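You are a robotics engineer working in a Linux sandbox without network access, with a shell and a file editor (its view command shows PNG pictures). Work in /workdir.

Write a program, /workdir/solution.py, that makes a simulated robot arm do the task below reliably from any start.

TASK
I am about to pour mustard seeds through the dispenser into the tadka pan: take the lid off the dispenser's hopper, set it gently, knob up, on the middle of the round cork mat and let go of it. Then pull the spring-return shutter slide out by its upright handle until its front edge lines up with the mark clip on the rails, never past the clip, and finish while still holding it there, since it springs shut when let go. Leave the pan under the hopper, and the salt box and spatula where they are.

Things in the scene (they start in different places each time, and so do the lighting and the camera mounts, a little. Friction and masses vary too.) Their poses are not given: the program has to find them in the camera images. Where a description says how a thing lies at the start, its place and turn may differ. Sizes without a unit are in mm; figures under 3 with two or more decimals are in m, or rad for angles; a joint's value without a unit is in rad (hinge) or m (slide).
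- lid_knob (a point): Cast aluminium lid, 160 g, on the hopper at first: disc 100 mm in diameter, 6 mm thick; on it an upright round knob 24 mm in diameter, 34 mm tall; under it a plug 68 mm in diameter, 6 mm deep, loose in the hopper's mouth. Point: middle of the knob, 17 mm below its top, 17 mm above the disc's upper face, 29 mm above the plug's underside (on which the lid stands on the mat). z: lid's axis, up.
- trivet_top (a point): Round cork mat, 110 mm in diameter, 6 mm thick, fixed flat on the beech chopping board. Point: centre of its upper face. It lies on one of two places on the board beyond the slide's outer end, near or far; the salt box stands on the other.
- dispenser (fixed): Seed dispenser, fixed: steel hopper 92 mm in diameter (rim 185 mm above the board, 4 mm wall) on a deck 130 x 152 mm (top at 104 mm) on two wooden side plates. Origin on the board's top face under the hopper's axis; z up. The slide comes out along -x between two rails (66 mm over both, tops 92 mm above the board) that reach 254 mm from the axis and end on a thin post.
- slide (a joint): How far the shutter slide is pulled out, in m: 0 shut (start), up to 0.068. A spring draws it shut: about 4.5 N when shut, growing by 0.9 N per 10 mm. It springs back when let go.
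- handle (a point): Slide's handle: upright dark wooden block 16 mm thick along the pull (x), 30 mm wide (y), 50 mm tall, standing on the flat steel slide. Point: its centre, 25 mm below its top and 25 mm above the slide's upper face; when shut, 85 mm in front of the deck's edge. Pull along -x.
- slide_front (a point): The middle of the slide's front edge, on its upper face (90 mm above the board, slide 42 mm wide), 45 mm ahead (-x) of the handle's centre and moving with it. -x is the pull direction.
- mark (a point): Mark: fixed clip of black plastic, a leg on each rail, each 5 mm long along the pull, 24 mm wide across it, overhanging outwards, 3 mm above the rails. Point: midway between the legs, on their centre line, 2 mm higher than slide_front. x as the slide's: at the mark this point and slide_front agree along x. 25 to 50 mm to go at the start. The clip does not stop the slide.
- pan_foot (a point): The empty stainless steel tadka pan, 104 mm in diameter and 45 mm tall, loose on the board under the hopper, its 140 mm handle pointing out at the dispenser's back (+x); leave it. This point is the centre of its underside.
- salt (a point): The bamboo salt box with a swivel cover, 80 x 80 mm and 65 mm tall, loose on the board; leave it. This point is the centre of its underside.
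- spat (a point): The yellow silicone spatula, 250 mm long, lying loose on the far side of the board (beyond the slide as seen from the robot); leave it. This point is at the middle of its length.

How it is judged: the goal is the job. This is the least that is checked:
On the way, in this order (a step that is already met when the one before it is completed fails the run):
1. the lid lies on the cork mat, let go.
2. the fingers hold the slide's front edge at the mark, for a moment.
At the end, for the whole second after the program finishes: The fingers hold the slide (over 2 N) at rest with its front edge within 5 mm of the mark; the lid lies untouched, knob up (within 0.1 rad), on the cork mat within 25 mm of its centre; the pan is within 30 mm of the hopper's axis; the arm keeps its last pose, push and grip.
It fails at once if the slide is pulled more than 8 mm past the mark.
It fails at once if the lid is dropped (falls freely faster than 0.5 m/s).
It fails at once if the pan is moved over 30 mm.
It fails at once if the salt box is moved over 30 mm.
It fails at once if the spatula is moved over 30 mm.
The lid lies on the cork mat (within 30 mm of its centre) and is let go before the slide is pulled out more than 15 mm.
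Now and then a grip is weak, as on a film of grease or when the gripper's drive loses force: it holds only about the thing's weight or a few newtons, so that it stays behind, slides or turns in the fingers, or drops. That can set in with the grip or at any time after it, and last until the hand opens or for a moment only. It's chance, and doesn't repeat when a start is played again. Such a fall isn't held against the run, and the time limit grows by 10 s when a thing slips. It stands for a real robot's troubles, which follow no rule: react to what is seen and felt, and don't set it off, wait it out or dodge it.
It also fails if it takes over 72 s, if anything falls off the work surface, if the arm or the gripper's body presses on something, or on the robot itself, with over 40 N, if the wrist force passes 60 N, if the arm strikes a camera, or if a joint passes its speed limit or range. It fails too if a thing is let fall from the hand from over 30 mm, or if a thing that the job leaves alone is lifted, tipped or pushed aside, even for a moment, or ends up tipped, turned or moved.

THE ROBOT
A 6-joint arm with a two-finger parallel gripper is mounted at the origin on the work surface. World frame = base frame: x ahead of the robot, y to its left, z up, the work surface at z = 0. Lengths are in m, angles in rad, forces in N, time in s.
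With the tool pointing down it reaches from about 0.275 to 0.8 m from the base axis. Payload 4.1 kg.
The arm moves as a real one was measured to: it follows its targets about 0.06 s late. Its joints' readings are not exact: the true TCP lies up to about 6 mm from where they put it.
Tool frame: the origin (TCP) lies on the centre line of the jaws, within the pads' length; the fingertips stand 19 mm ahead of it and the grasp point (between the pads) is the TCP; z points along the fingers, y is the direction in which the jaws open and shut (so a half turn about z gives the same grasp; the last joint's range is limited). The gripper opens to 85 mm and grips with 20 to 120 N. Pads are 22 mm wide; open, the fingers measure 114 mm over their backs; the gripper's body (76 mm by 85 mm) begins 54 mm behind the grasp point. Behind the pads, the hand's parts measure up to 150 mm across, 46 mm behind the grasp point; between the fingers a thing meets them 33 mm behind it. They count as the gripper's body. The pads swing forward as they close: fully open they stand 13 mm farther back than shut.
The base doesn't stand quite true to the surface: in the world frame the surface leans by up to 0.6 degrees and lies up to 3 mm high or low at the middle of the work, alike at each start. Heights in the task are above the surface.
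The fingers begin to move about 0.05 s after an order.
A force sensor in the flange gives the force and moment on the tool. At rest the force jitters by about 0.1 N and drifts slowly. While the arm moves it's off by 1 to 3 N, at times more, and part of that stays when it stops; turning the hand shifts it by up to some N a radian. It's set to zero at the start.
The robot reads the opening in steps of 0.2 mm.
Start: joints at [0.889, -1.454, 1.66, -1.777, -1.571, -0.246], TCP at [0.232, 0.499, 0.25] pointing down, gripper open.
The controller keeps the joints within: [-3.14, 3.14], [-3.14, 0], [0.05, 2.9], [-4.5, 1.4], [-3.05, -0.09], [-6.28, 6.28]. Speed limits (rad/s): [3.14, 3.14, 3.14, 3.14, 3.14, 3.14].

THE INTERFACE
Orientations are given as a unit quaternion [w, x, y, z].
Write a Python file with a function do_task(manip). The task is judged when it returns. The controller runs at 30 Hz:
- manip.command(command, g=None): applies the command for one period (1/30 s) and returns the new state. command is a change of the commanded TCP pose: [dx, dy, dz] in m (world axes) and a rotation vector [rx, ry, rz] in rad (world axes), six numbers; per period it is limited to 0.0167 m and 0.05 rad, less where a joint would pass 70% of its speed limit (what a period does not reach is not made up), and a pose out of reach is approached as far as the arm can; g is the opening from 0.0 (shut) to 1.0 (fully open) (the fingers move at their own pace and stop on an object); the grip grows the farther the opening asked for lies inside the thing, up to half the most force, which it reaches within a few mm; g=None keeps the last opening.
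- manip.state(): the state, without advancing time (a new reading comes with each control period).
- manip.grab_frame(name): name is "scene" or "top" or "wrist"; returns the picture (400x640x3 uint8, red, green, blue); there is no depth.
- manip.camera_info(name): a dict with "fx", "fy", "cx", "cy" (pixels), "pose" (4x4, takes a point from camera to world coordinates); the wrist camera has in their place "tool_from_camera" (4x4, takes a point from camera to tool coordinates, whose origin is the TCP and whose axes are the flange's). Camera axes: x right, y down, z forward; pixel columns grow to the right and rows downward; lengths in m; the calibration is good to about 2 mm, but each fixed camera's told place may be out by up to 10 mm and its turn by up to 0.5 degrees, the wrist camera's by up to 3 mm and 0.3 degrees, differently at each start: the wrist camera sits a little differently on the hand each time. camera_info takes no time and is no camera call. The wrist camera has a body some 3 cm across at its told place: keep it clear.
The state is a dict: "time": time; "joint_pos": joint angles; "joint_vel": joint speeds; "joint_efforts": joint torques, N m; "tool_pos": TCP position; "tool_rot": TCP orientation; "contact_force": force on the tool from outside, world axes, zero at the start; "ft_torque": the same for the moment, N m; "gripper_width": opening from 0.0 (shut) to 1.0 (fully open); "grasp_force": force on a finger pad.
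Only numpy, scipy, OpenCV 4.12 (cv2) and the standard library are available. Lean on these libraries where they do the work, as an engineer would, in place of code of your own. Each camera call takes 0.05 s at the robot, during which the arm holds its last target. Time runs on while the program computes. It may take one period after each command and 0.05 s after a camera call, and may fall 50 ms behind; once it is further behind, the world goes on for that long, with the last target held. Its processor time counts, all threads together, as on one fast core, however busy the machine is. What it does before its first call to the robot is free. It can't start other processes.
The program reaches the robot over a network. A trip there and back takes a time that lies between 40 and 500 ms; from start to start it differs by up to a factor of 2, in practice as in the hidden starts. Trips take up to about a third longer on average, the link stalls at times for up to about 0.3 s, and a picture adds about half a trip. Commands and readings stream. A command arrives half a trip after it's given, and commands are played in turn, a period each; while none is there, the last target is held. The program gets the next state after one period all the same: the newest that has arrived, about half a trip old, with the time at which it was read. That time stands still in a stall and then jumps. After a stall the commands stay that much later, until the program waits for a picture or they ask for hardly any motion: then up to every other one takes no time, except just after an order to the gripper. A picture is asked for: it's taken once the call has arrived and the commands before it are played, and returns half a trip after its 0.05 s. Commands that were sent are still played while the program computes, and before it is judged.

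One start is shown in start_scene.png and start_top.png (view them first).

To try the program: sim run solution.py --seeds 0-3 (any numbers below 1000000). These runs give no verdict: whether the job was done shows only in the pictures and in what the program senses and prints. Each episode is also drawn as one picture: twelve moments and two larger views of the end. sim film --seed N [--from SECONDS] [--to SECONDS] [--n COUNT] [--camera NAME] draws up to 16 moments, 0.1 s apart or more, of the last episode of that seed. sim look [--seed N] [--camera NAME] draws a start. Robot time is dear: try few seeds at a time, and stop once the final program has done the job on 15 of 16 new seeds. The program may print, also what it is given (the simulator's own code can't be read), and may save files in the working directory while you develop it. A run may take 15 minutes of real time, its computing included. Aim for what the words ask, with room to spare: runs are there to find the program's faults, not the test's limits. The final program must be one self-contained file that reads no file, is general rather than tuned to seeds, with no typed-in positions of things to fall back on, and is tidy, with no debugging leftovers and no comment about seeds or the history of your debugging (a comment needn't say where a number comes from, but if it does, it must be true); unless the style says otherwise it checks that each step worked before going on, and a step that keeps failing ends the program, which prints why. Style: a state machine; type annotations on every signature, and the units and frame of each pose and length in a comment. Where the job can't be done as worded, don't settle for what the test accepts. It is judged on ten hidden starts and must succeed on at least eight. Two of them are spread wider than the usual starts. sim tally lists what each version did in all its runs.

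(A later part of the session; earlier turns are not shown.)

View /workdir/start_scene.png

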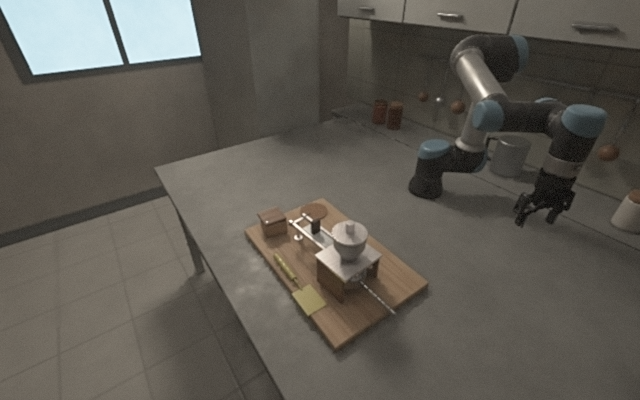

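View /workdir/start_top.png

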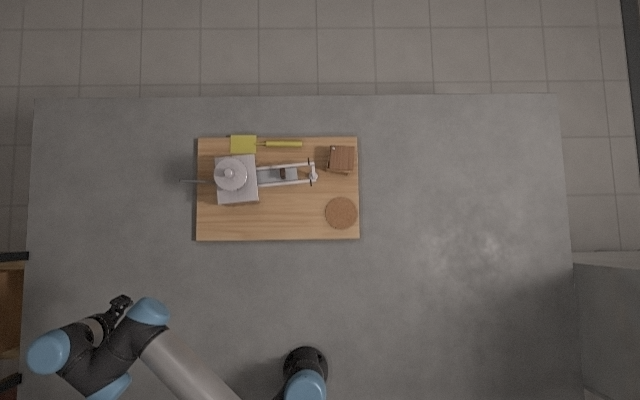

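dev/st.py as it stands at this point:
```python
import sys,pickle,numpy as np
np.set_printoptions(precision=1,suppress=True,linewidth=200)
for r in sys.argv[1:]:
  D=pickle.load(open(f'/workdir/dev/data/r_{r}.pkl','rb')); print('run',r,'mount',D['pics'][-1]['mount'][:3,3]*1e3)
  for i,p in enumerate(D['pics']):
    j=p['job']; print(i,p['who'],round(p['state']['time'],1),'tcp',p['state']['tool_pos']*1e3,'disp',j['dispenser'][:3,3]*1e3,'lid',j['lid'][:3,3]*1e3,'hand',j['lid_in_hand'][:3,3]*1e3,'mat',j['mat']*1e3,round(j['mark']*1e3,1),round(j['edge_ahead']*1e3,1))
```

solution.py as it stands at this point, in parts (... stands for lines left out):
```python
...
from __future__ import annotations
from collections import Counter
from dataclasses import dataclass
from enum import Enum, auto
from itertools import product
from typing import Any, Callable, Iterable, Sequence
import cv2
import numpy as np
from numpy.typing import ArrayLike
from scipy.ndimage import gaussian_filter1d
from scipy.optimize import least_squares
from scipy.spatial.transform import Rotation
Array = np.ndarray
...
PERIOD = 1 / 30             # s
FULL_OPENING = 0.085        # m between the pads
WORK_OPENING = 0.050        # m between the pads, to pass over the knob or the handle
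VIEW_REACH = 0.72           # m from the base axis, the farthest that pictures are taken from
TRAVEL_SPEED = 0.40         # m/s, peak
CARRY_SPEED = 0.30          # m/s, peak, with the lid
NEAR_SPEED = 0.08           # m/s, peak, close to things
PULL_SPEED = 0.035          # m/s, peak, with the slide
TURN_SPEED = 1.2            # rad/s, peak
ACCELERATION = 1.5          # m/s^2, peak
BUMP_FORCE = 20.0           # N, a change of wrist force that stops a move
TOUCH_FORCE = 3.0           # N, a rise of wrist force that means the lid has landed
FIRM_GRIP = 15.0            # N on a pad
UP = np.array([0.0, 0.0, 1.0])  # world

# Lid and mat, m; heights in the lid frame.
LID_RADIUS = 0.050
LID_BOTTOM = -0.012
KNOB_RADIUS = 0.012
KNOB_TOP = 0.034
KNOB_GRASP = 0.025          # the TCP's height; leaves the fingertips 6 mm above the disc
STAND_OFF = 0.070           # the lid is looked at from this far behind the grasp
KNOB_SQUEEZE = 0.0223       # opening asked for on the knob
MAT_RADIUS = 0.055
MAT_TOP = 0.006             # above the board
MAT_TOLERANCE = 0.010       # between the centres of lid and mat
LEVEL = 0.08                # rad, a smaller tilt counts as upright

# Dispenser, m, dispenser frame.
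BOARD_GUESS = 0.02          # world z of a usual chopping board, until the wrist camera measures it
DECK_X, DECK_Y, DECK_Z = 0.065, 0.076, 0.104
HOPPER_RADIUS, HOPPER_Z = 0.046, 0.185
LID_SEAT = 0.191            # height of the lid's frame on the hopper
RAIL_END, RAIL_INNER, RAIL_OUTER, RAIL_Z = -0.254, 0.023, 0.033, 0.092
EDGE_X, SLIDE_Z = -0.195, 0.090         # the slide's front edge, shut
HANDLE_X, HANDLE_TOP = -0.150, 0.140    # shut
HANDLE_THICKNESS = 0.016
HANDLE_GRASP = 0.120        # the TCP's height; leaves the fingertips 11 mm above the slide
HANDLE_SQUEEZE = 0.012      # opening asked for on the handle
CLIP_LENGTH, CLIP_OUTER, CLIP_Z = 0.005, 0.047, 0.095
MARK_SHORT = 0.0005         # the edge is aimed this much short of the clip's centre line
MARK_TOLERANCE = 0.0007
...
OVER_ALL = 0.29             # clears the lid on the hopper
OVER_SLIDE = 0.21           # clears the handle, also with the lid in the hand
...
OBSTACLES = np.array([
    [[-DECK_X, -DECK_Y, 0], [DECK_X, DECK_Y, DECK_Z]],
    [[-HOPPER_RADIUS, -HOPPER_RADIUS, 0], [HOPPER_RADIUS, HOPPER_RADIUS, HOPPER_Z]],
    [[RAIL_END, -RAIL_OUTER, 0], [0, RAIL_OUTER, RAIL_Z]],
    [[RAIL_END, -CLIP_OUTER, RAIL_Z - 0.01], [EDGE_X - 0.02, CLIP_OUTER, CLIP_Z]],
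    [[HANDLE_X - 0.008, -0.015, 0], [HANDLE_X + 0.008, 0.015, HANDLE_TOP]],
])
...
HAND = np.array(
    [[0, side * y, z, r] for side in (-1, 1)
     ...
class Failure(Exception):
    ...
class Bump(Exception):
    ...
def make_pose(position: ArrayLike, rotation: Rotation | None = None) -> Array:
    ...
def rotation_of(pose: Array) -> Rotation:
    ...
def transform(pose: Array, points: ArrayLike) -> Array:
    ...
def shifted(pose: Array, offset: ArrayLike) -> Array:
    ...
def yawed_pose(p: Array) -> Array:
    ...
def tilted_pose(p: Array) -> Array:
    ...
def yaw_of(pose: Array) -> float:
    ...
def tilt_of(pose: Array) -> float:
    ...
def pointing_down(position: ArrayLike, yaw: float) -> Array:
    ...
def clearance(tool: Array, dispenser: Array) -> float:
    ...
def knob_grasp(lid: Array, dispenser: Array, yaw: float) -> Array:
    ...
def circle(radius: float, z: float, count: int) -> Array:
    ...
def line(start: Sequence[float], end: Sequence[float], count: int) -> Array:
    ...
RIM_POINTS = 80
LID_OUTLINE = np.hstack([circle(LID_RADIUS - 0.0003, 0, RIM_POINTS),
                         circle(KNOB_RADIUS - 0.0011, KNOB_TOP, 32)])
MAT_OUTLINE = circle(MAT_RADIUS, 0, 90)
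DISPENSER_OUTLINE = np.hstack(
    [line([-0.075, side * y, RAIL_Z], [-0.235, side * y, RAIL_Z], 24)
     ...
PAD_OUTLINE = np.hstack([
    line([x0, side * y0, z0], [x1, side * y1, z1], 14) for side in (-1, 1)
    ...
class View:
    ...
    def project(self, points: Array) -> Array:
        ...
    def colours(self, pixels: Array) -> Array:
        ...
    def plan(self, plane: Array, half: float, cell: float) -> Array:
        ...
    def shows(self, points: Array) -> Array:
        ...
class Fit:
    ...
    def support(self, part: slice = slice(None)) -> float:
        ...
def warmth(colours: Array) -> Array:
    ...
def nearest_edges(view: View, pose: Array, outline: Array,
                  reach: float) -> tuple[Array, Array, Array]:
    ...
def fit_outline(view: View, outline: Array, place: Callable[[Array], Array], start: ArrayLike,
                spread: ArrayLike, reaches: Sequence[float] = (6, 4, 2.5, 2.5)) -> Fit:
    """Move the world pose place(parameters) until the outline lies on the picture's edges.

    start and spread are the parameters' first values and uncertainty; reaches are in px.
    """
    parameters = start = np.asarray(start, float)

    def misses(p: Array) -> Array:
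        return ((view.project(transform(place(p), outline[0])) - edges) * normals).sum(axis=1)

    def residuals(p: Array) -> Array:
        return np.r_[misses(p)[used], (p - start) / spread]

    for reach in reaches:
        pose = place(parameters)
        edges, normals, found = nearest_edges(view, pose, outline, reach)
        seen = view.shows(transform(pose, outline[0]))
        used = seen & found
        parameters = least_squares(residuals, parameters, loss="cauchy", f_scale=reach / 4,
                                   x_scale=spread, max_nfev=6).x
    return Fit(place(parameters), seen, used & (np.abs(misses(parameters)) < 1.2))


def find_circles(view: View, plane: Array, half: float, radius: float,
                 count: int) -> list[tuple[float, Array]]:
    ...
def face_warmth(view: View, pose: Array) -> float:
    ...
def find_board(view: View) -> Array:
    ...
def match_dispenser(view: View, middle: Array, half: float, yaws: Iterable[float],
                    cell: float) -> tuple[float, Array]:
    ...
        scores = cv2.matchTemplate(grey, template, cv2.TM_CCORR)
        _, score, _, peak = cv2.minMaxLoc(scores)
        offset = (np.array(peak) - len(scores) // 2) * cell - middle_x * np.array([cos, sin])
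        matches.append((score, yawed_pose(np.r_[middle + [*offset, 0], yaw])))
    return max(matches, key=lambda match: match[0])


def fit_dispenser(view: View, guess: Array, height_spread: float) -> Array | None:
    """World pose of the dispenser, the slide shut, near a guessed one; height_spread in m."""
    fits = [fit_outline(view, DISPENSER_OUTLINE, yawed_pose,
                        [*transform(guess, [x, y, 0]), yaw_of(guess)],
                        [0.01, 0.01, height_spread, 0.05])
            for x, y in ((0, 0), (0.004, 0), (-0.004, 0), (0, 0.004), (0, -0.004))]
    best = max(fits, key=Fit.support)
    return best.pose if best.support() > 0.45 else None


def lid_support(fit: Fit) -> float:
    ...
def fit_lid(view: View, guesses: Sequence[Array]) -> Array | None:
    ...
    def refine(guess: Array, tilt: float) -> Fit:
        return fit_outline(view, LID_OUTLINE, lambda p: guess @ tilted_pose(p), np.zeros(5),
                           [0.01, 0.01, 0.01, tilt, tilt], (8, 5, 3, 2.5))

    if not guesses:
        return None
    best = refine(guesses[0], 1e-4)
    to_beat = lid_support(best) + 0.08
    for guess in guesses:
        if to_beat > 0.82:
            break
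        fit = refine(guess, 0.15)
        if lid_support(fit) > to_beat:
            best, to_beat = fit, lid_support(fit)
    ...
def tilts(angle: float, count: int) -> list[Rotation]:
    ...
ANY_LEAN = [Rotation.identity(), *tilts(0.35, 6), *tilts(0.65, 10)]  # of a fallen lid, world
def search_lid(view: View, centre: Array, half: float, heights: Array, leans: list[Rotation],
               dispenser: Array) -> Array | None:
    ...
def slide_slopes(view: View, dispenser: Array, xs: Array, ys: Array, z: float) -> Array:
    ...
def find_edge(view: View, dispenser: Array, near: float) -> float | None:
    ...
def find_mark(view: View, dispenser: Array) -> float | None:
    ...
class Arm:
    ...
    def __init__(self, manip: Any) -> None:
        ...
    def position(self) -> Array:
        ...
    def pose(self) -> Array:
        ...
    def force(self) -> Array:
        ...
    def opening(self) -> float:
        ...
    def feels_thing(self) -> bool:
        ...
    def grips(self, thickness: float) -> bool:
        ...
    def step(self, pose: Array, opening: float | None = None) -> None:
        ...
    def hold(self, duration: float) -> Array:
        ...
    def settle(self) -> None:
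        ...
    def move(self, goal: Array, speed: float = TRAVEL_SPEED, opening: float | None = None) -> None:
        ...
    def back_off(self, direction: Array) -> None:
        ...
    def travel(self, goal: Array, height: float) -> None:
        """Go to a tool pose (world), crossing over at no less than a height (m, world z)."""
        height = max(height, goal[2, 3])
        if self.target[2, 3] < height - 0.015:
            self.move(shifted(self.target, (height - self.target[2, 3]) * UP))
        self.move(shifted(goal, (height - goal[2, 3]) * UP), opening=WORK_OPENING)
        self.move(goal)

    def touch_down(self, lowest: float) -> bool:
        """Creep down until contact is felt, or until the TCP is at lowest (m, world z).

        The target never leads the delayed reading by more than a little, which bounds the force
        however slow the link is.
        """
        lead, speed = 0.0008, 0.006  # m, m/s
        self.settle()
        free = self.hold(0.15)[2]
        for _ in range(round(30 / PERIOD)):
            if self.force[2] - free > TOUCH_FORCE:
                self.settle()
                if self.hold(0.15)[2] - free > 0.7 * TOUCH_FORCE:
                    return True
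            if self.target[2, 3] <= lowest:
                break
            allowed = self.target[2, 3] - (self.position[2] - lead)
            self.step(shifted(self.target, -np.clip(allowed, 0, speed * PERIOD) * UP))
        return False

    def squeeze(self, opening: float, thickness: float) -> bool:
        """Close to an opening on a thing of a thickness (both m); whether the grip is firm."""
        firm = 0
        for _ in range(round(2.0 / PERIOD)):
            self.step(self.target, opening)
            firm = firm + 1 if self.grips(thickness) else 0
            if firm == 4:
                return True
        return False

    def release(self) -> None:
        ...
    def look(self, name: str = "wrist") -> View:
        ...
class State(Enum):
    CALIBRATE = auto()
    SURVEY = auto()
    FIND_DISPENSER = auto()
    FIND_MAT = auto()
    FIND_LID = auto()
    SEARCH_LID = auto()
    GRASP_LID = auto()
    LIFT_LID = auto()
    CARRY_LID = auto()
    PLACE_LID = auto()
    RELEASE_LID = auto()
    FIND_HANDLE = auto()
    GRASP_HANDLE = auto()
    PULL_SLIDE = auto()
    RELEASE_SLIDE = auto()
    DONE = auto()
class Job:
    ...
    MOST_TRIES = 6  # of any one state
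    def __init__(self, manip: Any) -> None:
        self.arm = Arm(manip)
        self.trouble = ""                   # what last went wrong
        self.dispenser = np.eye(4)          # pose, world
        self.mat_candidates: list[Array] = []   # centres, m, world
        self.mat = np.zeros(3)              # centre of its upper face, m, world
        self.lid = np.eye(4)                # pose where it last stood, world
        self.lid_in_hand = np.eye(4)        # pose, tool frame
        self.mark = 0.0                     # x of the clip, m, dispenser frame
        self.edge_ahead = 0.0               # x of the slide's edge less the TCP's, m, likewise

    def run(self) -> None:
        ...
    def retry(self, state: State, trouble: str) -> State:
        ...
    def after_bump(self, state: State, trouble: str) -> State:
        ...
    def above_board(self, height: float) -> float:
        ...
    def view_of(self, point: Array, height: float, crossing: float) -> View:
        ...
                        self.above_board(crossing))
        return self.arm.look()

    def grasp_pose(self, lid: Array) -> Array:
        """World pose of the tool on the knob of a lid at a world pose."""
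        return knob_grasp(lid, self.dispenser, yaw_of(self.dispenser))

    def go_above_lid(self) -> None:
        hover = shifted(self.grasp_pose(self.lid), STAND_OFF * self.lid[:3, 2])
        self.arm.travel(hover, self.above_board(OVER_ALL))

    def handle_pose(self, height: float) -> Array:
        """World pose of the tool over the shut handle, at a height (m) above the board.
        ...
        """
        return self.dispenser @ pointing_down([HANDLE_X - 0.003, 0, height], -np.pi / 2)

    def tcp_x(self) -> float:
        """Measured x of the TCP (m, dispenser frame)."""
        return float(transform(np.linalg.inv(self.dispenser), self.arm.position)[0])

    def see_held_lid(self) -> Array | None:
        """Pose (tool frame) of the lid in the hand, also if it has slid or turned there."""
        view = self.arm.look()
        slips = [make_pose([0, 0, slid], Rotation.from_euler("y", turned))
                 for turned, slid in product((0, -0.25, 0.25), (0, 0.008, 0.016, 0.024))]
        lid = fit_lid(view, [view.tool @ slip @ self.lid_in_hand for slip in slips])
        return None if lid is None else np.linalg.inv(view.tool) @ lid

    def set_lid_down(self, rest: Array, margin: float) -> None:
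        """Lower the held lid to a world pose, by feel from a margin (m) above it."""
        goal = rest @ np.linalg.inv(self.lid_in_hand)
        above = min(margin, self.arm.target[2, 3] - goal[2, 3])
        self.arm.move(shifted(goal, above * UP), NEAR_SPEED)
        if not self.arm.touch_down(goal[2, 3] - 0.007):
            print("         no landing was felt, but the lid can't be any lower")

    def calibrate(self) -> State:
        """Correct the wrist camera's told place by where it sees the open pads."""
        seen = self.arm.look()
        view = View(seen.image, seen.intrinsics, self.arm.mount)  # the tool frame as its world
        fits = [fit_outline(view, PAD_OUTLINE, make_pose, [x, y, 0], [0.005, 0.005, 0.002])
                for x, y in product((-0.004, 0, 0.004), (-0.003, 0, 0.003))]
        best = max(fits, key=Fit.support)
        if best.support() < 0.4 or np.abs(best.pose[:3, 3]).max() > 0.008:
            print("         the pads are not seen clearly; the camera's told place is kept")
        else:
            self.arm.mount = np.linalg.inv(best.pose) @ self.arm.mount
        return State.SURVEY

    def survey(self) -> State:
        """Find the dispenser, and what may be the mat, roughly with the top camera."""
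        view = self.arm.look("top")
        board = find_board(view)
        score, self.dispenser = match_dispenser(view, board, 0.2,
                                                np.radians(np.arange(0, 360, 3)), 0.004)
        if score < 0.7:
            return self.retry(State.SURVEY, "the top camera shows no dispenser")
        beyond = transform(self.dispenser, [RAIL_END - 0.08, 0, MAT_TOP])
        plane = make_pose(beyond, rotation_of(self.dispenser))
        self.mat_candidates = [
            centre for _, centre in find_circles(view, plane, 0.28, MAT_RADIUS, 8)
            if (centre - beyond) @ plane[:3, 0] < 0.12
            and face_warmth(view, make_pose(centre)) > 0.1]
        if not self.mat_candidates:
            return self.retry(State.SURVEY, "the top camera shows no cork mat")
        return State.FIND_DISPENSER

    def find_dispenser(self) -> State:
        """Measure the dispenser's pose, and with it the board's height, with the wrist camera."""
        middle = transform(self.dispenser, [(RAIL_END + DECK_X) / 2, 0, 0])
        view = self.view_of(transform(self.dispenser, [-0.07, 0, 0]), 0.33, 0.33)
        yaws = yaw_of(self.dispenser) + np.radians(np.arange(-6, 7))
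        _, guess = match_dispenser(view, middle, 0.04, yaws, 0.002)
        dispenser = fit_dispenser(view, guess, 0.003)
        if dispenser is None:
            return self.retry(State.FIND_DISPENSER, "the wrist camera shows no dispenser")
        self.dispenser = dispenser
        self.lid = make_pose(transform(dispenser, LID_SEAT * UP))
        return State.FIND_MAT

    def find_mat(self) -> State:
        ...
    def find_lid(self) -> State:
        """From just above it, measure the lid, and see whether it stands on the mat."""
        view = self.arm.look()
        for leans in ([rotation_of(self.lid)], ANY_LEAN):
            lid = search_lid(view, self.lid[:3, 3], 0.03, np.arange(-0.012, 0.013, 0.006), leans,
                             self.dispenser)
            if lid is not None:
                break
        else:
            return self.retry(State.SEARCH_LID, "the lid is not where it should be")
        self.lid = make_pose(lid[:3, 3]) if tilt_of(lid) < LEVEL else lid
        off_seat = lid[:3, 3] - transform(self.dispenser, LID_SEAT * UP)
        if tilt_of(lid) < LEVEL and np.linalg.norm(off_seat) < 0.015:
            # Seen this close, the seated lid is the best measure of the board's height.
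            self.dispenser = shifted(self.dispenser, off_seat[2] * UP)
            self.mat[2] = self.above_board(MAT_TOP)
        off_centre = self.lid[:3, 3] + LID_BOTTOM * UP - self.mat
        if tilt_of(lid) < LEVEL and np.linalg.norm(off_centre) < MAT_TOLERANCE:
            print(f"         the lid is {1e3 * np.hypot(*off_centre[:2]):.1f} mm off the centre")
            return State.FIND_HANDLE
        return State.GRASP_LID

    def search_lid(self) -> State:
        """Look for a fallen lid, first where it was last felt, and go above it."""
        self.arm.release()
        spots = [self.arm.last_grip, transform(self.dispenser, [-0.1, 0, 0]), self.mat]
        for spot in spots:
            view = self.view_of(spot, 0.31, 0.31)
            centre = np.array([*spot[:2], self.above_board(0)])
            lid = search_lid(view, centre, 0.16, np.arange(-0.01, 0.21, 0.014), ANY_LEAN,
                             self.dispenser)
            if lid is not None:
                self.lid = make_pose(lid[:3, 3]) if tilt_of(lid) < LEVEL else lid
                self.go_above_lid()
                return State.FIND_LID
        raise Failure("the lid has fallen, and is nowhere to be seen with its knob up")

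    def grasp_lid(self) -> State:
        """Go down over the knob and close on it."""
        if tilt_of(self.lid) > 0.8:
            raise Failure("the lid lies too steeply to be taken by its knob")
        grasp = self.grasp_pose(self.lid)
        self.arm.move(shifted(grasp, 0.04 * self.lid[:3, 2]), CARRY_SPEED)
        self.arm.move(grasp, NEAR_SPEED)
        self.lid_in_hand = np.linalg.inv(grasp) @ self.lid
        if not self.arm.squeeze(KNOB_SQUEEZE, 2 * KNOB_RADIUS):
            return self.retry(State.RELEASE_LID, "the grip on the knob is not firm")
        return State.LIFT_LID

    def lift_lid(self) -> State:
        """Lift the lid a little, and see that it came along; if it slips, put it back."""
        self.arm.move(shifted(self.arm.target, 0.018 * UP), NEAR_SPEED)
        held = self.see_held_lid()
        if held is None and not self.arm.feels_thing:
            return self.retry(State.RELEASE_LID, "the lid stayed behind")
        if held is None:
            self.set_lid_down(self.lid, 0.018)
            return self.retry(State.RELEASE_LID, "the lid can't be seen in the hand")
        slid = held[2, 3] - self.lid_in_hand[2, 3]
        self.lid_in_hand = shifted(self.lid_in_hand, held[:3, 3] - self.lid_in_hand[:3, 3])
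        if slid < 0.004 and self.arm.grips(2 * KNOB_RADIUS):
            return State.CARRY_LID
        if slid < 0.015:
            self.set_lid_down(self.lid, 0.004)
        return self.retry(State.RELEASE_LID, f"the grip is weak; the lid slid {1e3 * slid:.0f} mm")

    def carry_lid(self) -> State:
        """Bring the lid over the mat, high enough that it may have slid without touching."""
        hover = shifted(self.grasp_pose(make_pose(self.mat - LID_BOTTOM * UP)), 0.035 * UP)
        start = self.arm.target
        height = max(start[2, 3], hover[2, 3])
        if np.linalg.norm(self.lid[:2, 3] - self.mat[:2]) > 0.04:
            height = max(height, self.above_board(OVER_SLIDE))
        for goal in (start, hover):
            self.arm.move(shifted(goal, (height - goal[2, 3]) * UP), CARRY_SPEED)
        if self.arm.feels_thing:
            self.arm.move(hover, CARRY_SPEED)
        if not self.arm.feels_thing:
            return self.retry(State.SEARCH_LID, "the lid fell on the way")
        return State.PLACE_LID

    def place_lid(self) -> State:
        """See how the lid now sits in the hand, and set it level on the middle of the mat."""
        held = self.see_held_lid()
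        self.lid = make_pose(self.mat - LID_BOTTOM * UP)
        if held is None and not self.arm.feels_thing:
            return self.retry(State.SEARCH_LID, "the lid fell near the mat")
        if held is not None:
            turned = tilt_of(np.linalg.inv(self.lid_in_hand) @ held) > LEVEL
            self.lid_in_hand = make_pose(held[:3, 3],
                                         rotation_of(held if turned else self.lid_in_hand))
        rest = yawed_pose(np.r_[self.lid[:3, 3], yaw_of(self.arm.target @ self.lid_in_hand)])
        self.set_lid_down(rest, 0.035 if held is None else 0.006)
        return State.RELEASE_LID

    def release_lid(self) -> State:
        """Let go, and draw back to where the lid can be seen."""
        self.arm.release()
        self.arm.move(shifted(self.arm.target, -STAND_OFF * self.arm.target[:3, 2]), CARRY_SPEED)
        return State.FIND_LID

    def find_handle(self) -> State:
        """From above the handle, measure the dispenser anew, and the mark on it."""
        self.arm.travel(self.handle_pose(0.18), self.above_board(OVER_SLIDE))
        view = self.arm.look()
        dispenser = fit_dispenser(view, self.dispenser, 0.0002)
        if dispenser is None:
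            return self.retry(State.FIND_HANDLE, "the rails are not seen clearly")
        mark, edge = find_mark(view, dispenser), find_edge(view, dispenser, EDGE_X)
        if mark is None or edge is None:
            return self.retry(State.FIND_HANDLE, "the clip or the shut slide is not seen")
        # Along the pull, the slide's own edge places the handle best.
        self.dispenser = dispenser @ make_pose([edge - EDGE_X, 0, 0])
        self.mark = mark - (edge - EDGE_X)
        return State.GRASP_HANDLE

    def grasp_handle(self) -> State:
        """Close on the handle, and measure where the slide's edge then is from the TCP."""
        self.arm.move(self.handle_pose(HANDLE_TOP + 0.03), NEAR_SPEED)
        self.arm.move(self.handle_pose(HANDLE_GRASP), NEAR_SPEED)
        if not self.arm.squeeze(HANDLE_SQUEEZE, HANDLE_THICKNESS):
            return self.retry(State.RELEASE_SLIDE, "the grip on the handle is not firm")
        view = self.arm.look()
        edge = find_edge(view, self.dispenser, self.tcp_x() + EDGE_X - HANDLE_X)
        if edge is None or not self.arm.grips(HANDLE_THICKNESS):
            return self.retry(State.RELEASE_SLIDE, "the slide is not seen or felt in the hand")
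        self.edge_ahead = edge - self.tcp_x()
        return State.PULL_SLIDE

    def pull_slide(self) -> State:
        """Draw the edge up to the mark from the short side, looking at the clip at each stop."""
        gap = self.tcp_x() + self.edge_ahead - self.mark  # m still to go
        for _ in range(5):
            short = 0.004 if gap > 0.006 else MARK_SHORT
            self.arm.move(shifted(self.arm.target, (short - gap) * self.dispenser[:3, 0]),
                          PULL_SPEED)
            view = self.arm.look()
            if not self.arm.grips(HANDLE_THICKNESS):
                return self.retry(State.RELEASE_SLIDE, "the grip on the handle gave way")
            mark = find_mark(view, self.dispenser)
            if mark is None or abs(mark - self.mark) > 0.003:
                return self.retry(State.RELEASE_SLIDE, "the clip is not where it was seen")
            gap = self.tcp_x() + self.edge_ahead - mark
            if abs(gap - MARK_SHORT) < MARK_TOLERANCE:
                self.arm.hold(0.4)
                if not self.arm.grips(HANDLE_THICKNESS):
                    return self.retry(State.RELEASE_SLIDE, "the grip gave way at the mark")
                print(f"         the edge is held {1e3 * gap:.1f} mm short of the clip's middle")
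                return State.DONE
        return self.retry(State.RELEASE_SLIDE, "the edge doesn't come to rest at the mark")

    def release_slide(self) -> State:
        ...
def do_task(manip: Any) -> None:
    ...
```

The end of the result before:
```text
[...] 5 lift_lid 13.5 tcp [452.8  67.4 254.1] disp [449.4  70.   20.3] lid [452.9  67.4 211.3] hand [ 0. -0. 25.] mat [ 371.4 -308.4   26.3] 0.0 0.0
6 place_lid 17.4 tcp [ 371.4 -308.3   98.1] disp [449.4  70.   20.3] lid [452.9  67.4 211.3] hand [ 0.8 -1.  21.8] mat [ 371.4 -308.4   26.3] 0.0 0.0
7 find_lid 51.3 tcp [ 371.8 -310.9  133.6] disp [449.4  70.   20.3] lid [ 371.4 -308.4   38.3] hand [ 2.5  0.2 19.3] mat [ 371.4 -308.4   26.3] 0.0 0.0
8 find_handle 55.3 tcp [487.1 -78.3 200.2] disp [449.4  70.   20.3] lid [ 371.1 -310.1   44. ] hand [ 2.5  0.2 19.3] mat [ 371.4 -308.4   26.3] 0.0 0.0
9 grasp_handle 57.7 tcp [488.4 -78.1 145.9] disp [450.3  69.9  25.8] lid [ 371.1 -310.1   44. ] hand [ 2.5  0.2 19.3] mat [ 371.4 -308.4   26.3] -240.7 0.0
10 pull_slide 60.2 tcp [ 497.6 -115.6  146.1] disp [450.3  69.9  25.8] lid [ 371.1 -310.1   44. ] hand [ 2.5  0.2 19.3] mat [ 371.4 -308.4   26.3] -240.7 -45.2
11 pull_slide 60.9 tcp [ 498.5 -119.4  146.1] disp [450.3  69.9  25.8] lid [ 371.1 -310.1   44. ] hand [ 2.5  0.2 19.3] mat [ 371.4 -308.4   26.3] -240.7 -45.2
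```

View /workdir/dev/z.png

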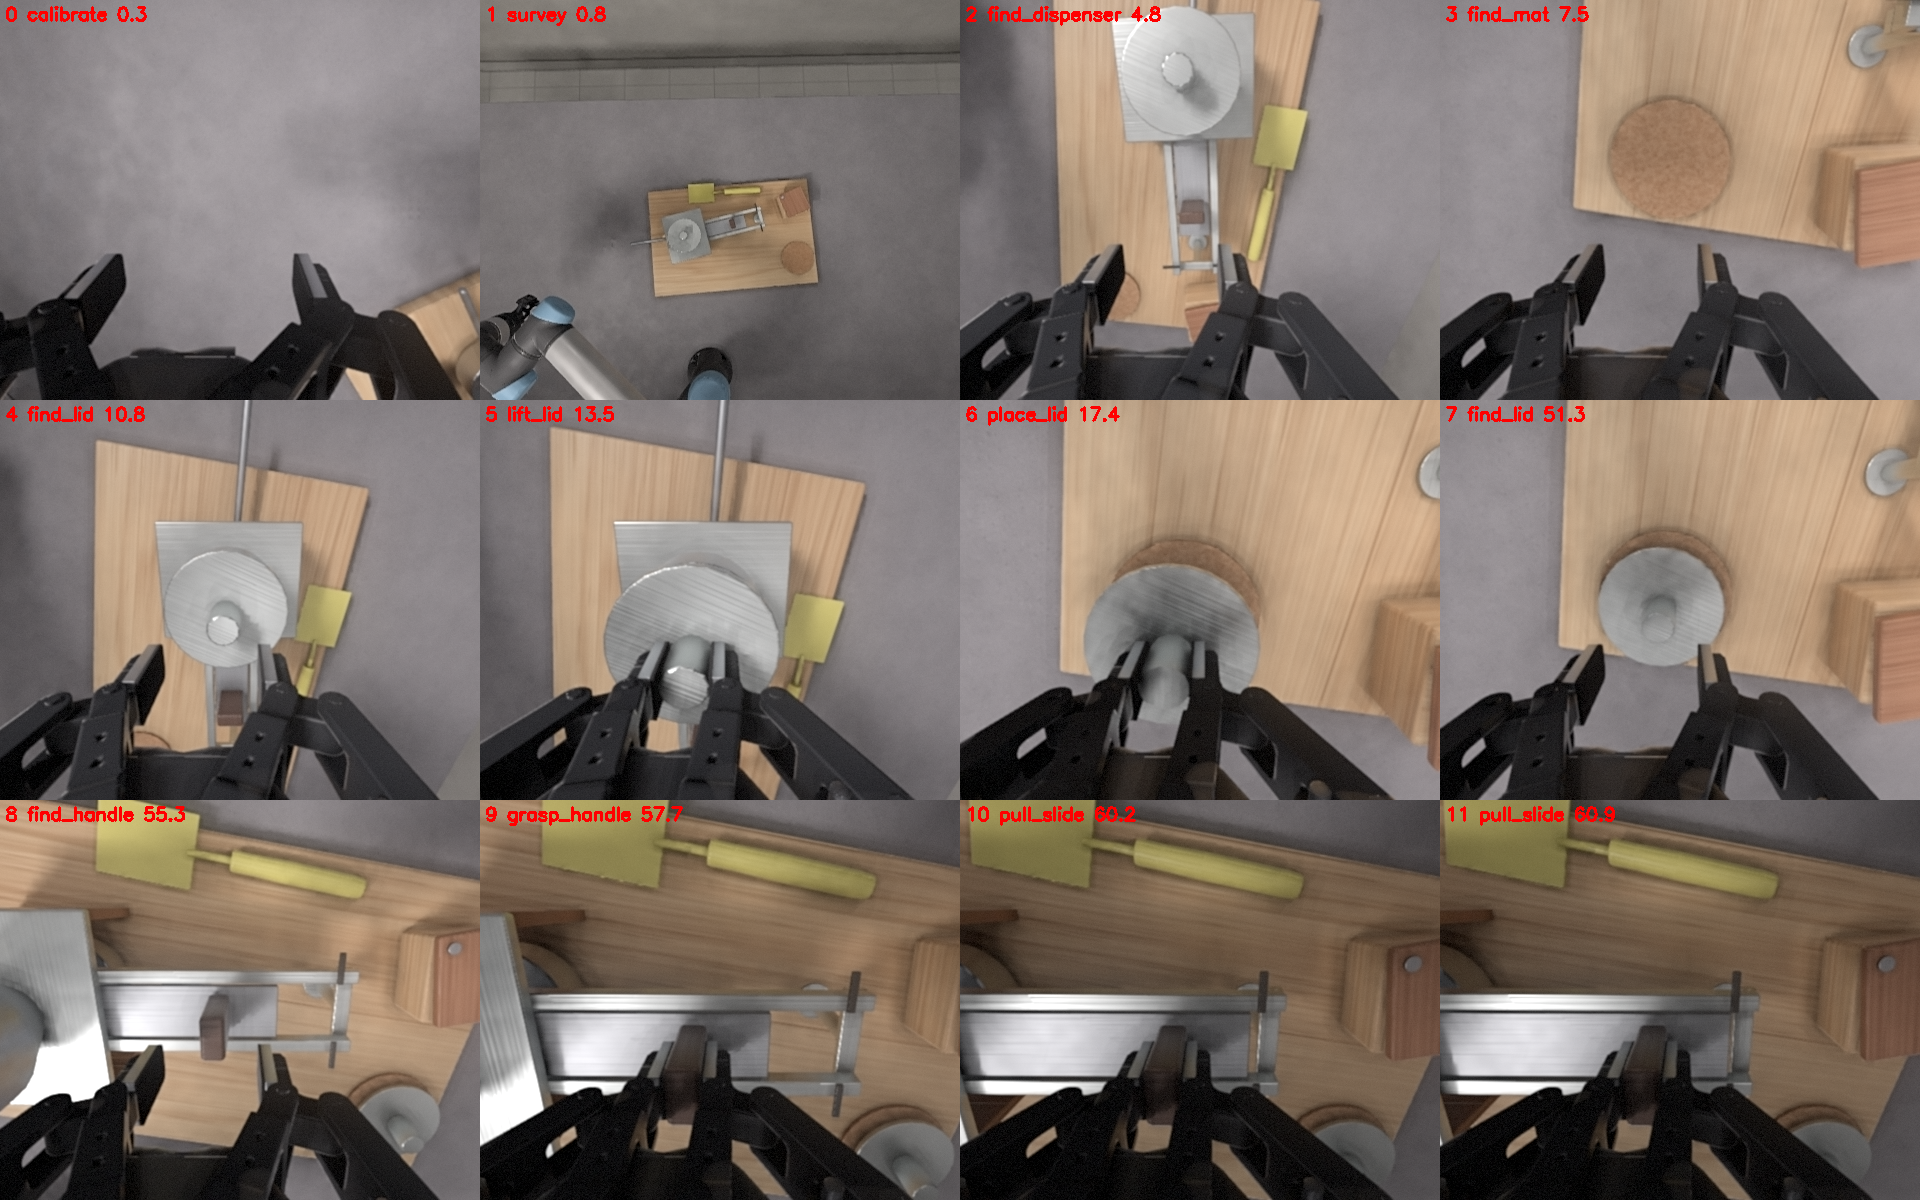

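```bash
cd /workdir; cat > dev/ed.py <<'E'
s=open('/workdir/solution.py').read()
def rep(a,b):
    global s
    assert s.count(a)==1,(s.count(a),a)
    s=s.replace(a,b)
def between(a,b,new):
    global s
    i=s.index(a); j=s.index(b,i); s=s[:i]+new+s[j:]
def save(): open('/workdir/solution.py','w').write(s)
E
python3 - <<'E'
exec(open('/workdir/dev/ed.py').read())
rep("0.025          # the TCP's height; leaves the fingertips 6 mm above the disc","0.027          # the TCP's height; leaves the fingertips 8 mm above the disc")
rep('''    for reach in reaches:
        pose = place(parameters)''','''    def loss(squares: Array) -> Array:
        """Cauchy's loss for the edges, which may be the wrong ones; plain squares for the rest."""
        slope = 1 / (1 + squares)
        plain = np.stack([squares, np.ones_like(squares), np.zeros_like(squares)])
        return np.where(np.arange(len(squares)) < used.sum(),
                        [np.log1p(squares), slope, -slope ** 2], plain)

    for reach in reaches:
        pose = place(parameters)''')
rep('loss="cauchy"','loss=loss')
rep('''def fit_dispenser(view: View, guess: Array, height_spread: float) -> Array | None:
    """World pose of the dispenser, the slide shut, near a guessed one; height_spread in m."""''','''def fit_dispenser(view: View, guess: Array) -> Array | None:
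    """World pose of the dispenser, with the slide shut, near a guessed one."""''')
rep('''yaw_of(guess)],
                        [0.01, 0.01, height_spread, 0.05])''','''yaw_of(guess)], [0.01, 0.01, 0.001, 0.05])''')
rep('fit_dispenser(view, guess, 0.003)','fit_dispenser(view, guess)')
rep('fit_dispenser(view, self.dispenser, 0.0002)','fit_dispenser(view, self.dispenser)')
between('    def touch_down(','    def squeeze(','''    def touch_down(self, above: Array, depth: float) -> bool:
        """Go down to a tool pose (world), then creep up to depth (m) lower until contact is felt.

        While creeping, the target never leads the delayed reading by more than a little, which
        bounds the force however slow the link is.
        """
        lead, speed = 0.0008, 0.006  # m, m/s
        aloft = self.hold(0.1)[2]
        self.move(above, NEAR_SPEED)
        self.settle()
        free = self.hold(0.15)[2]
        if free - aloft > 1.5 * TOUCH_FORCE:
            return True
        blocked = 0.0  # s
        while self.target[2, 3] > above[2, 3] - depth:
            if self.force[2] - free > TOUCH_FORCE:
                self.settle()
                if self.hold(0.15)[2] - free > 0.7 * TOUCH_FORCE:
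                    return True
            allowed = self.target[2, 3] - (self.position[2] - lead)
            blocked = blocked + PERIOD if allowed < 0.0001 else 0.0
            if blocked > 1.5:
                return True
            self.step(shifted(self.target, -np.clip(allowed, 0, speed * PERIOD) * UP))
        return False

''')
between('    def see_held_lid(','    def calibrate(','''    def see_held_lid(self) -> Array | None:
        """Pose (tool frame) of the lid in the hand, also if it has slid or turned there."""
        view = self.arm.look()
        slips = [make_pose([0, 0, slid], Rotation.from_euler("y", turned))
                 for turned, slid in product((0, -0.25, 0.25), (0, 0.008, 0.016, 0.024))]
        lid = fit_lid(view, [view.tool @ slip @ self.lid_in_hand for slip in slips])
        return None if lid is None else np.linalg.inv(view.tool) @ lid

    def slid(self, held: Array) -> float:
        """How far (m) the lid seen at a pose (tool frame) has slid out since it was gripped.

        The camera judges its distance a few mm wrong, so only the change is trusted.
        """
        return max(0.0, held[2, 3] - self.lid_as_gripped[2, 3])

    def set_lid_down(self, held: Array, margin: float) -> None:
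        """Lower the lid, seen at a pose (tool frame), to self.lid; by feel for the last margin (m)."""
        turned = tilt_of(np.linalg.inv(self.lid_as_gripped) @ held) > LEVEL
        in_hand = make_pose([*held[:2, 3], self.lid_in_hand[2, 3] + self.slid(held)],
                            rotation_of(held if turned else self.lid_in_hand))
        spin = yaw_of(np.linalg.inv(self.lid) @ self.arm.target @ in_hand)  # rad, about the knob
        goal = self.lid @ yawed_pose(np.array([0, 0, 0, spin])) @ np.linalg.inv(in_hand)
        margin = min(margin, self.arm.target[2, 3] - goal[2, 3])
        if not self.arm.touch_down(shifted(goal, margin * UP), margin + 0.008):
            print("         no landing was felt: the lid is sliding in the fingers or gone")

''')
rep('''        self.lid_in_hand = np.eye(4)        # pose, tool frame
''','''        self.lid_in_hand = np.eye(4)        # pose as planned for the grasp, tool frame
        self.lid_as_gripped = np.eye(4)     # pose as seen right after the grasp, tool frame
        self.search_spots: list[Array] = []     # where a lost lid may yet be, m, world
''')
between('    def search_lid(self)','    def grasp_lid(','''    def search_lid(self) -> State:
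        """Look for the lost lid from high up, spot by spot, and go above it."""
        self.arm.release()
        while self.search_spots:
            spot = self.search_spots.pop(0)
            view = self.view_of(spot, 0.31, 0.31)
            lid = search_lid(view, np.array([*spot[:2], self.above_board(0)]), 0.16,
                             np.arange(-0.01, 0.21, 0.014), ANY_LEAN, self.dispenser)
            if lid is not None:
                self.lid = make_pose(lid[:3, 3]) if tilt_of(lid) < LEVEL else lid
                self.go_above_lid()
                return State.FIND_LID
        raise Failure("the lid is nowhere to be seen with its knob up")

''')
rep('''    def go_above_lid(''','''    def lost_lid(self, spot: Array, trouble: str) -> State:
        """Search for the lid around a spot (m, world) first, then along the way it is carried."""
        if not self.search_spots:
            self.search_spots = [spot, transform(self.dispenser, [HANDLE_X, 0, 0]), self.mat,
                                 self.dispenser[:3, 3]]
        return self.retry(State.SEARCH_LID, trouble)

    def go_above_lid(''')
rep('''self.retry(State.SEARCH_LID, "the lid is not where it should be")''','''self.lost_lid(self.lid[:3, 3], "the lid is not where it should be")''')
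rep('''        off_seat = lid[:3, 3]''','''        self.search_spots = []
        off_seat = lid[:3, 3]''')
rep('''        if tilt_of(self.lid) > 0.8:
            raise Failure("the lid lies too steeply to be taken by its knob")
''','')
rep('''        if lid_support(fit) > to_beat:
''','''        if lid_support(fit) > to_beat and tilt_of(fit.pose) < STEEPEST:
''')
rep('''LEVEL = 0.08                # rad, a smaller tilt counts as upright
''','''LEVEL = 0.08                # rad, a smaller tilt counts as upright
STEEPEST = 0.8              # rad, the most tilt at which the lid can still be taken
''')
between('''        return State.LIFT_LID
''','    def carry_lid(','''        held = self.see_held_lid()
        if held is None:
            return self.retry(State.RELEASE_LID, "the lid is not seen in the hand")
        self.lid_as_gripped = held
        return State.LIFT_LID

    def lift_lid(self) -> State:
        """Lift the lid a little, and see that it came along; if it slips, put it back."""
        lift = 0.018  # m
        self.arm.move(shifted(self.arm.target, lift * UP), NEAR_SPEED)
        held = self.see_held_lid()
        if held is None:
            if self.arm.feels_thing:
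                self.set_lid_down(self.lid_as_gripped, lift)
            return self.retry(State.RELEASE_LID, "the lid is no longer seen in the hand")
        slid = self.slid(held)
        if slid < 0.003 and self.arm.grips(2 * KNOB_RADIUS):
            return State.CARRY_LID
        if slid < lift - 0.002 and self.arm.feels_thing:
            self.set_lid_down(held, 0.004)
        return self.retry(State.RELEASE_LID, f"the grip is weak; the lid slid {1e3 * slid:.0f} mm")

''')
rep('''self.retry(State.SEARCH_LID, "the lid fell on the way")''','''self.lost_lid(self.arm.last_grip, "the lid fell on the way")''')
between('    def place_lid(','    def release_lid(','''    def place_lid(self) -> State:
        """See how the lid now sits in the hand, and set it level on the middle of the mat."""
        held = self.see_held_lid()
        self.lid = make_pose(self.mat - LID_BOTTOM * UP)
        if not self.arm.feels_thing:
            return self.lost_lid(self.mat, "the lid fell over the mat")
        if held is None:
            self.set_lid_down(self.lid_as_gripped, OVER_MAT)
        else:
            self.set_lid_down(held, 0.008 if self.slid(held) < 0.003 else 0.012)
        return State.RELEASE_LID

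''')
rep('''LID_BOTTOM * UP)), 0.035 * UP)''','''LID_BOTTOM * UP)), OVER_MAT * UP)''')
rep('''MAT_TOLERANCE = 0.010 ''','''OVER_MAT = 0.035            # the lid is carried to this much above its place
MAT_TOLERANCE = 0.010 ''')
rep('''        if tilt_of(lid) < LEVEL and np.linalg.norm(off_centre) < MAT_TOLERANCE:
            print(f"         the lid is {1e3 * np.hypot(*off_centre[:2]):.1f} mm off the centre")
''','''        if tilt_of(lid) < LEVEL and off_centre < MAT_TOLERANCE:
            print(f"         the lid stands {1e3 * off_centre:.1f} mm from the mat's centre")
''')
rep('''off_centre = self.lid[:3, 3] + LID_BOTTOM * UP - self.mat''','''off_centre = np.linalg.norm(lid[:2, 3] - self.mat[:2])''')
save()
E
cat > dev/replay.py <<'E'
import sys,time,pickle; sys.path.insert(0,'/workdir')
from solution import *
import solution as S
cv2.setNumThreads(1)
np.set_printoptions(precision=1,suppress=True,linewidth=200)
_f=S.fit_outline; L=[]
def ff(*a,**k): r=_f(*a,**k); L.append(r); return r
S.fit_outline=ff
def sup(pose):
    f=[f for f in L if f.pose is pose]; n=len(L); L.clear()
    return (round(f[0].support(slice(80)),2),round(f[0].support(slice(80,None)),2),round(lid_support(f[0]),2),n) if f else None
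for r in sys.argv[1:]:
  P=pickle.load(open(f'/workdir/dev/data/r_{r}.pkl','rb'))['pics']; print('== run',r)
  for i,p in enumerate(P):
    v=View(p['image'].astype(np.float32),p['K'],p['camera'],p['tool'],p['opening']); j=p['job']; w=p['who']; L.clear()
    if w=='calibrate':
        vv=View(v.image,v.intrinsics,p['mount']); b=max([_f(vv,PAD_OUTLINE,make_pose,[x,y,0],[.005,.005,.002]) for x,y in product((-.004,0,.004),(-.003,0,.003))],key=Fit.support); print(w,b.pose[:3,3]*1e3,round(b.support(),2))
    if w=='find_lid':
        l=search_lid(v,j['lid'][:3,3],.03,np.arange(-.012,.013,.006),[rotation_of(j['lid'])],j['dispenser']); print(w,l is not None and ((l[:3,3]-j['lid'][:3,3])*1e3,round(tilt_of(l),3),sup(l)))
    if w in('lift_lid','place_lid','grasp_lid'):
        slips=[make_pose([0,0,s],Rotation.from_euler("y",t)) for t,s in product((0,-.25,.25),(0,.008,.016,.024))]
        l=fit_lid(v,[v.tool@s@j['lid_in_hand'] for s in slips]); print(w,l is not None and ((np.linalg.inv(v.tool)@l)[:3,3]*1e3,round(tilt_of(l),3),sup(l)))
    if w=='find_mat':
        g=np.array([*j['mat_candidates'][0][:2],j['dispenser'][2,3]+.006]); (s,c),=find_circles(v,make_pose(g),.04,.056,1)
        f=_f(v,MAT_OUTLINE,lambda p: make_pose([*p[:2],g[2]])@np.diag([p[2],p[2],1,1]),[*c[:2],1.02],[.01,.01,.03]); print(w,round(s,2),round(f.support(),2),round(f.pose[0,0],3),(f.pose[:3,3]-g)*1e3)
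    if w in('find_handle',):
        T=fit_dispenser(v,j['dispenser']); print(w,(T[:3,3]-j['dispenser'][:3,3])*1e3,round(max(f.support() for f in L),2),round(find_edge(v,T,EDGE_X)*1e3,1),round(find_mark(v,T)*1e3,1))
    if w=='pull_slide':
        T=j['dispenser']; x=transform(np.linalg.inv(T),p['state']['tool_pos'])[0]+j['edge_ahead']; e=find_edge(v,T,x); m=find_mark(v,T)
        print(w,'gap',round((x-m)*1e3,2),'seen edge gap',e and round((e-m)*1e3,2),'mark shift',round((m-j['mark'])*1e3,2))
E
python3 dev/replay.py 0 1 2
```

```text
== run 0
calibrate [-4.3  2.3  1.7] 0.79
find_mat 0.66 0.79 1.04 [-8.7  4.1  0. ]
find_lid (array([ 2.1, -0.2,  1.7]), 0.0, (0.81, 0.66, 0.76, 1))
lift_lid (array([-0.1, -0.8, 25.1]), 0.001, (0.75, 0.7, 0.73, 13))
place_lid (array([-1.4, -0.5, 26.7]), 0.001, (0.7, 0.67, 0.69, 13))
find_lid (array([0.2, 0.6, 0.1]), 0.0, (0.99, 0.75, 0.9, 1))
find_handle [1.8 0.  2.1] 0.9 -195.4 -238.6
pull_slide gap 4.45 seen edge gap 4.45 mark shift -0.1
pull_slide gap 0.53 seen edge gap -1.37 mark shift -0.1
== run 1
calibrate [-1.4  2.2  0.8] 0.63
find_mat 0.67 0.71 1.023 [-7.6  2.2  0. ]
find_lid (array([ 0.8,  1.4, -3.1]), 0.0, (0.95, 0.84, 0.91, 1))
lift_lid (array([-0.2, -0.3, 30.5]), 0.0, (0.79, 0.6, 0.72, 13))
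find_lid (array([-0.7, -0.3, -0.4]), 0.0, (0.95, 0.84, 0.91, 1))
lift_lid (array([ 0.4, -0.3, 23.2]), 0.0, (0.85, 0.65, 0.78, 1))
place_lid (array([ 0.1, -0.3, 23.3]), 0.021, (0.82, 0.65, 0.76, 13))
find_lid (array([-0.6,  1. ,  4.4]), 0.0, (1.0, 0.66, 0.87, 1))
find_handle [-1.2  1.   1. ] 0.78 -194.7 -224.5
pull_slide gap 4.54 seen edge gap 4.54 mark shift -0.3
pull_slide gap 0.37 seen edge gap 0.37 mark shift -0.2
== run 2
calibrate [-3.4 -0.6  1.1] 0.68
find_mat 0.56 0.64 1.064 [  6.9 -13.2   0. ]
find_lid (array([ 3.5, -2.6,  0.4]), 0.0, (0.86, 0.91, 0.88, 1))
lift_lid (array([ 0.8, -1. , 21.8]), 0.0, (0.85, 0.59, 0.75, 1))
place_lid (array([ 2.5,  0.2, 19.3]), 0.0, (0.73, 0.59, 0.68, 13))
find_lid (array([-0.3, -1.7,  5.7]), 0.0, (0.97, 0.72, 0.88, 1))
find_handle [ 1.  -2.   1.7] 0.71 -193.5 -239.9
pull_slide gap 4.37 seen edge gap 4.47 mark shift -0.3
pull_slide gap 0.58 seen edge gap -1.52 mark shift -0.4
```

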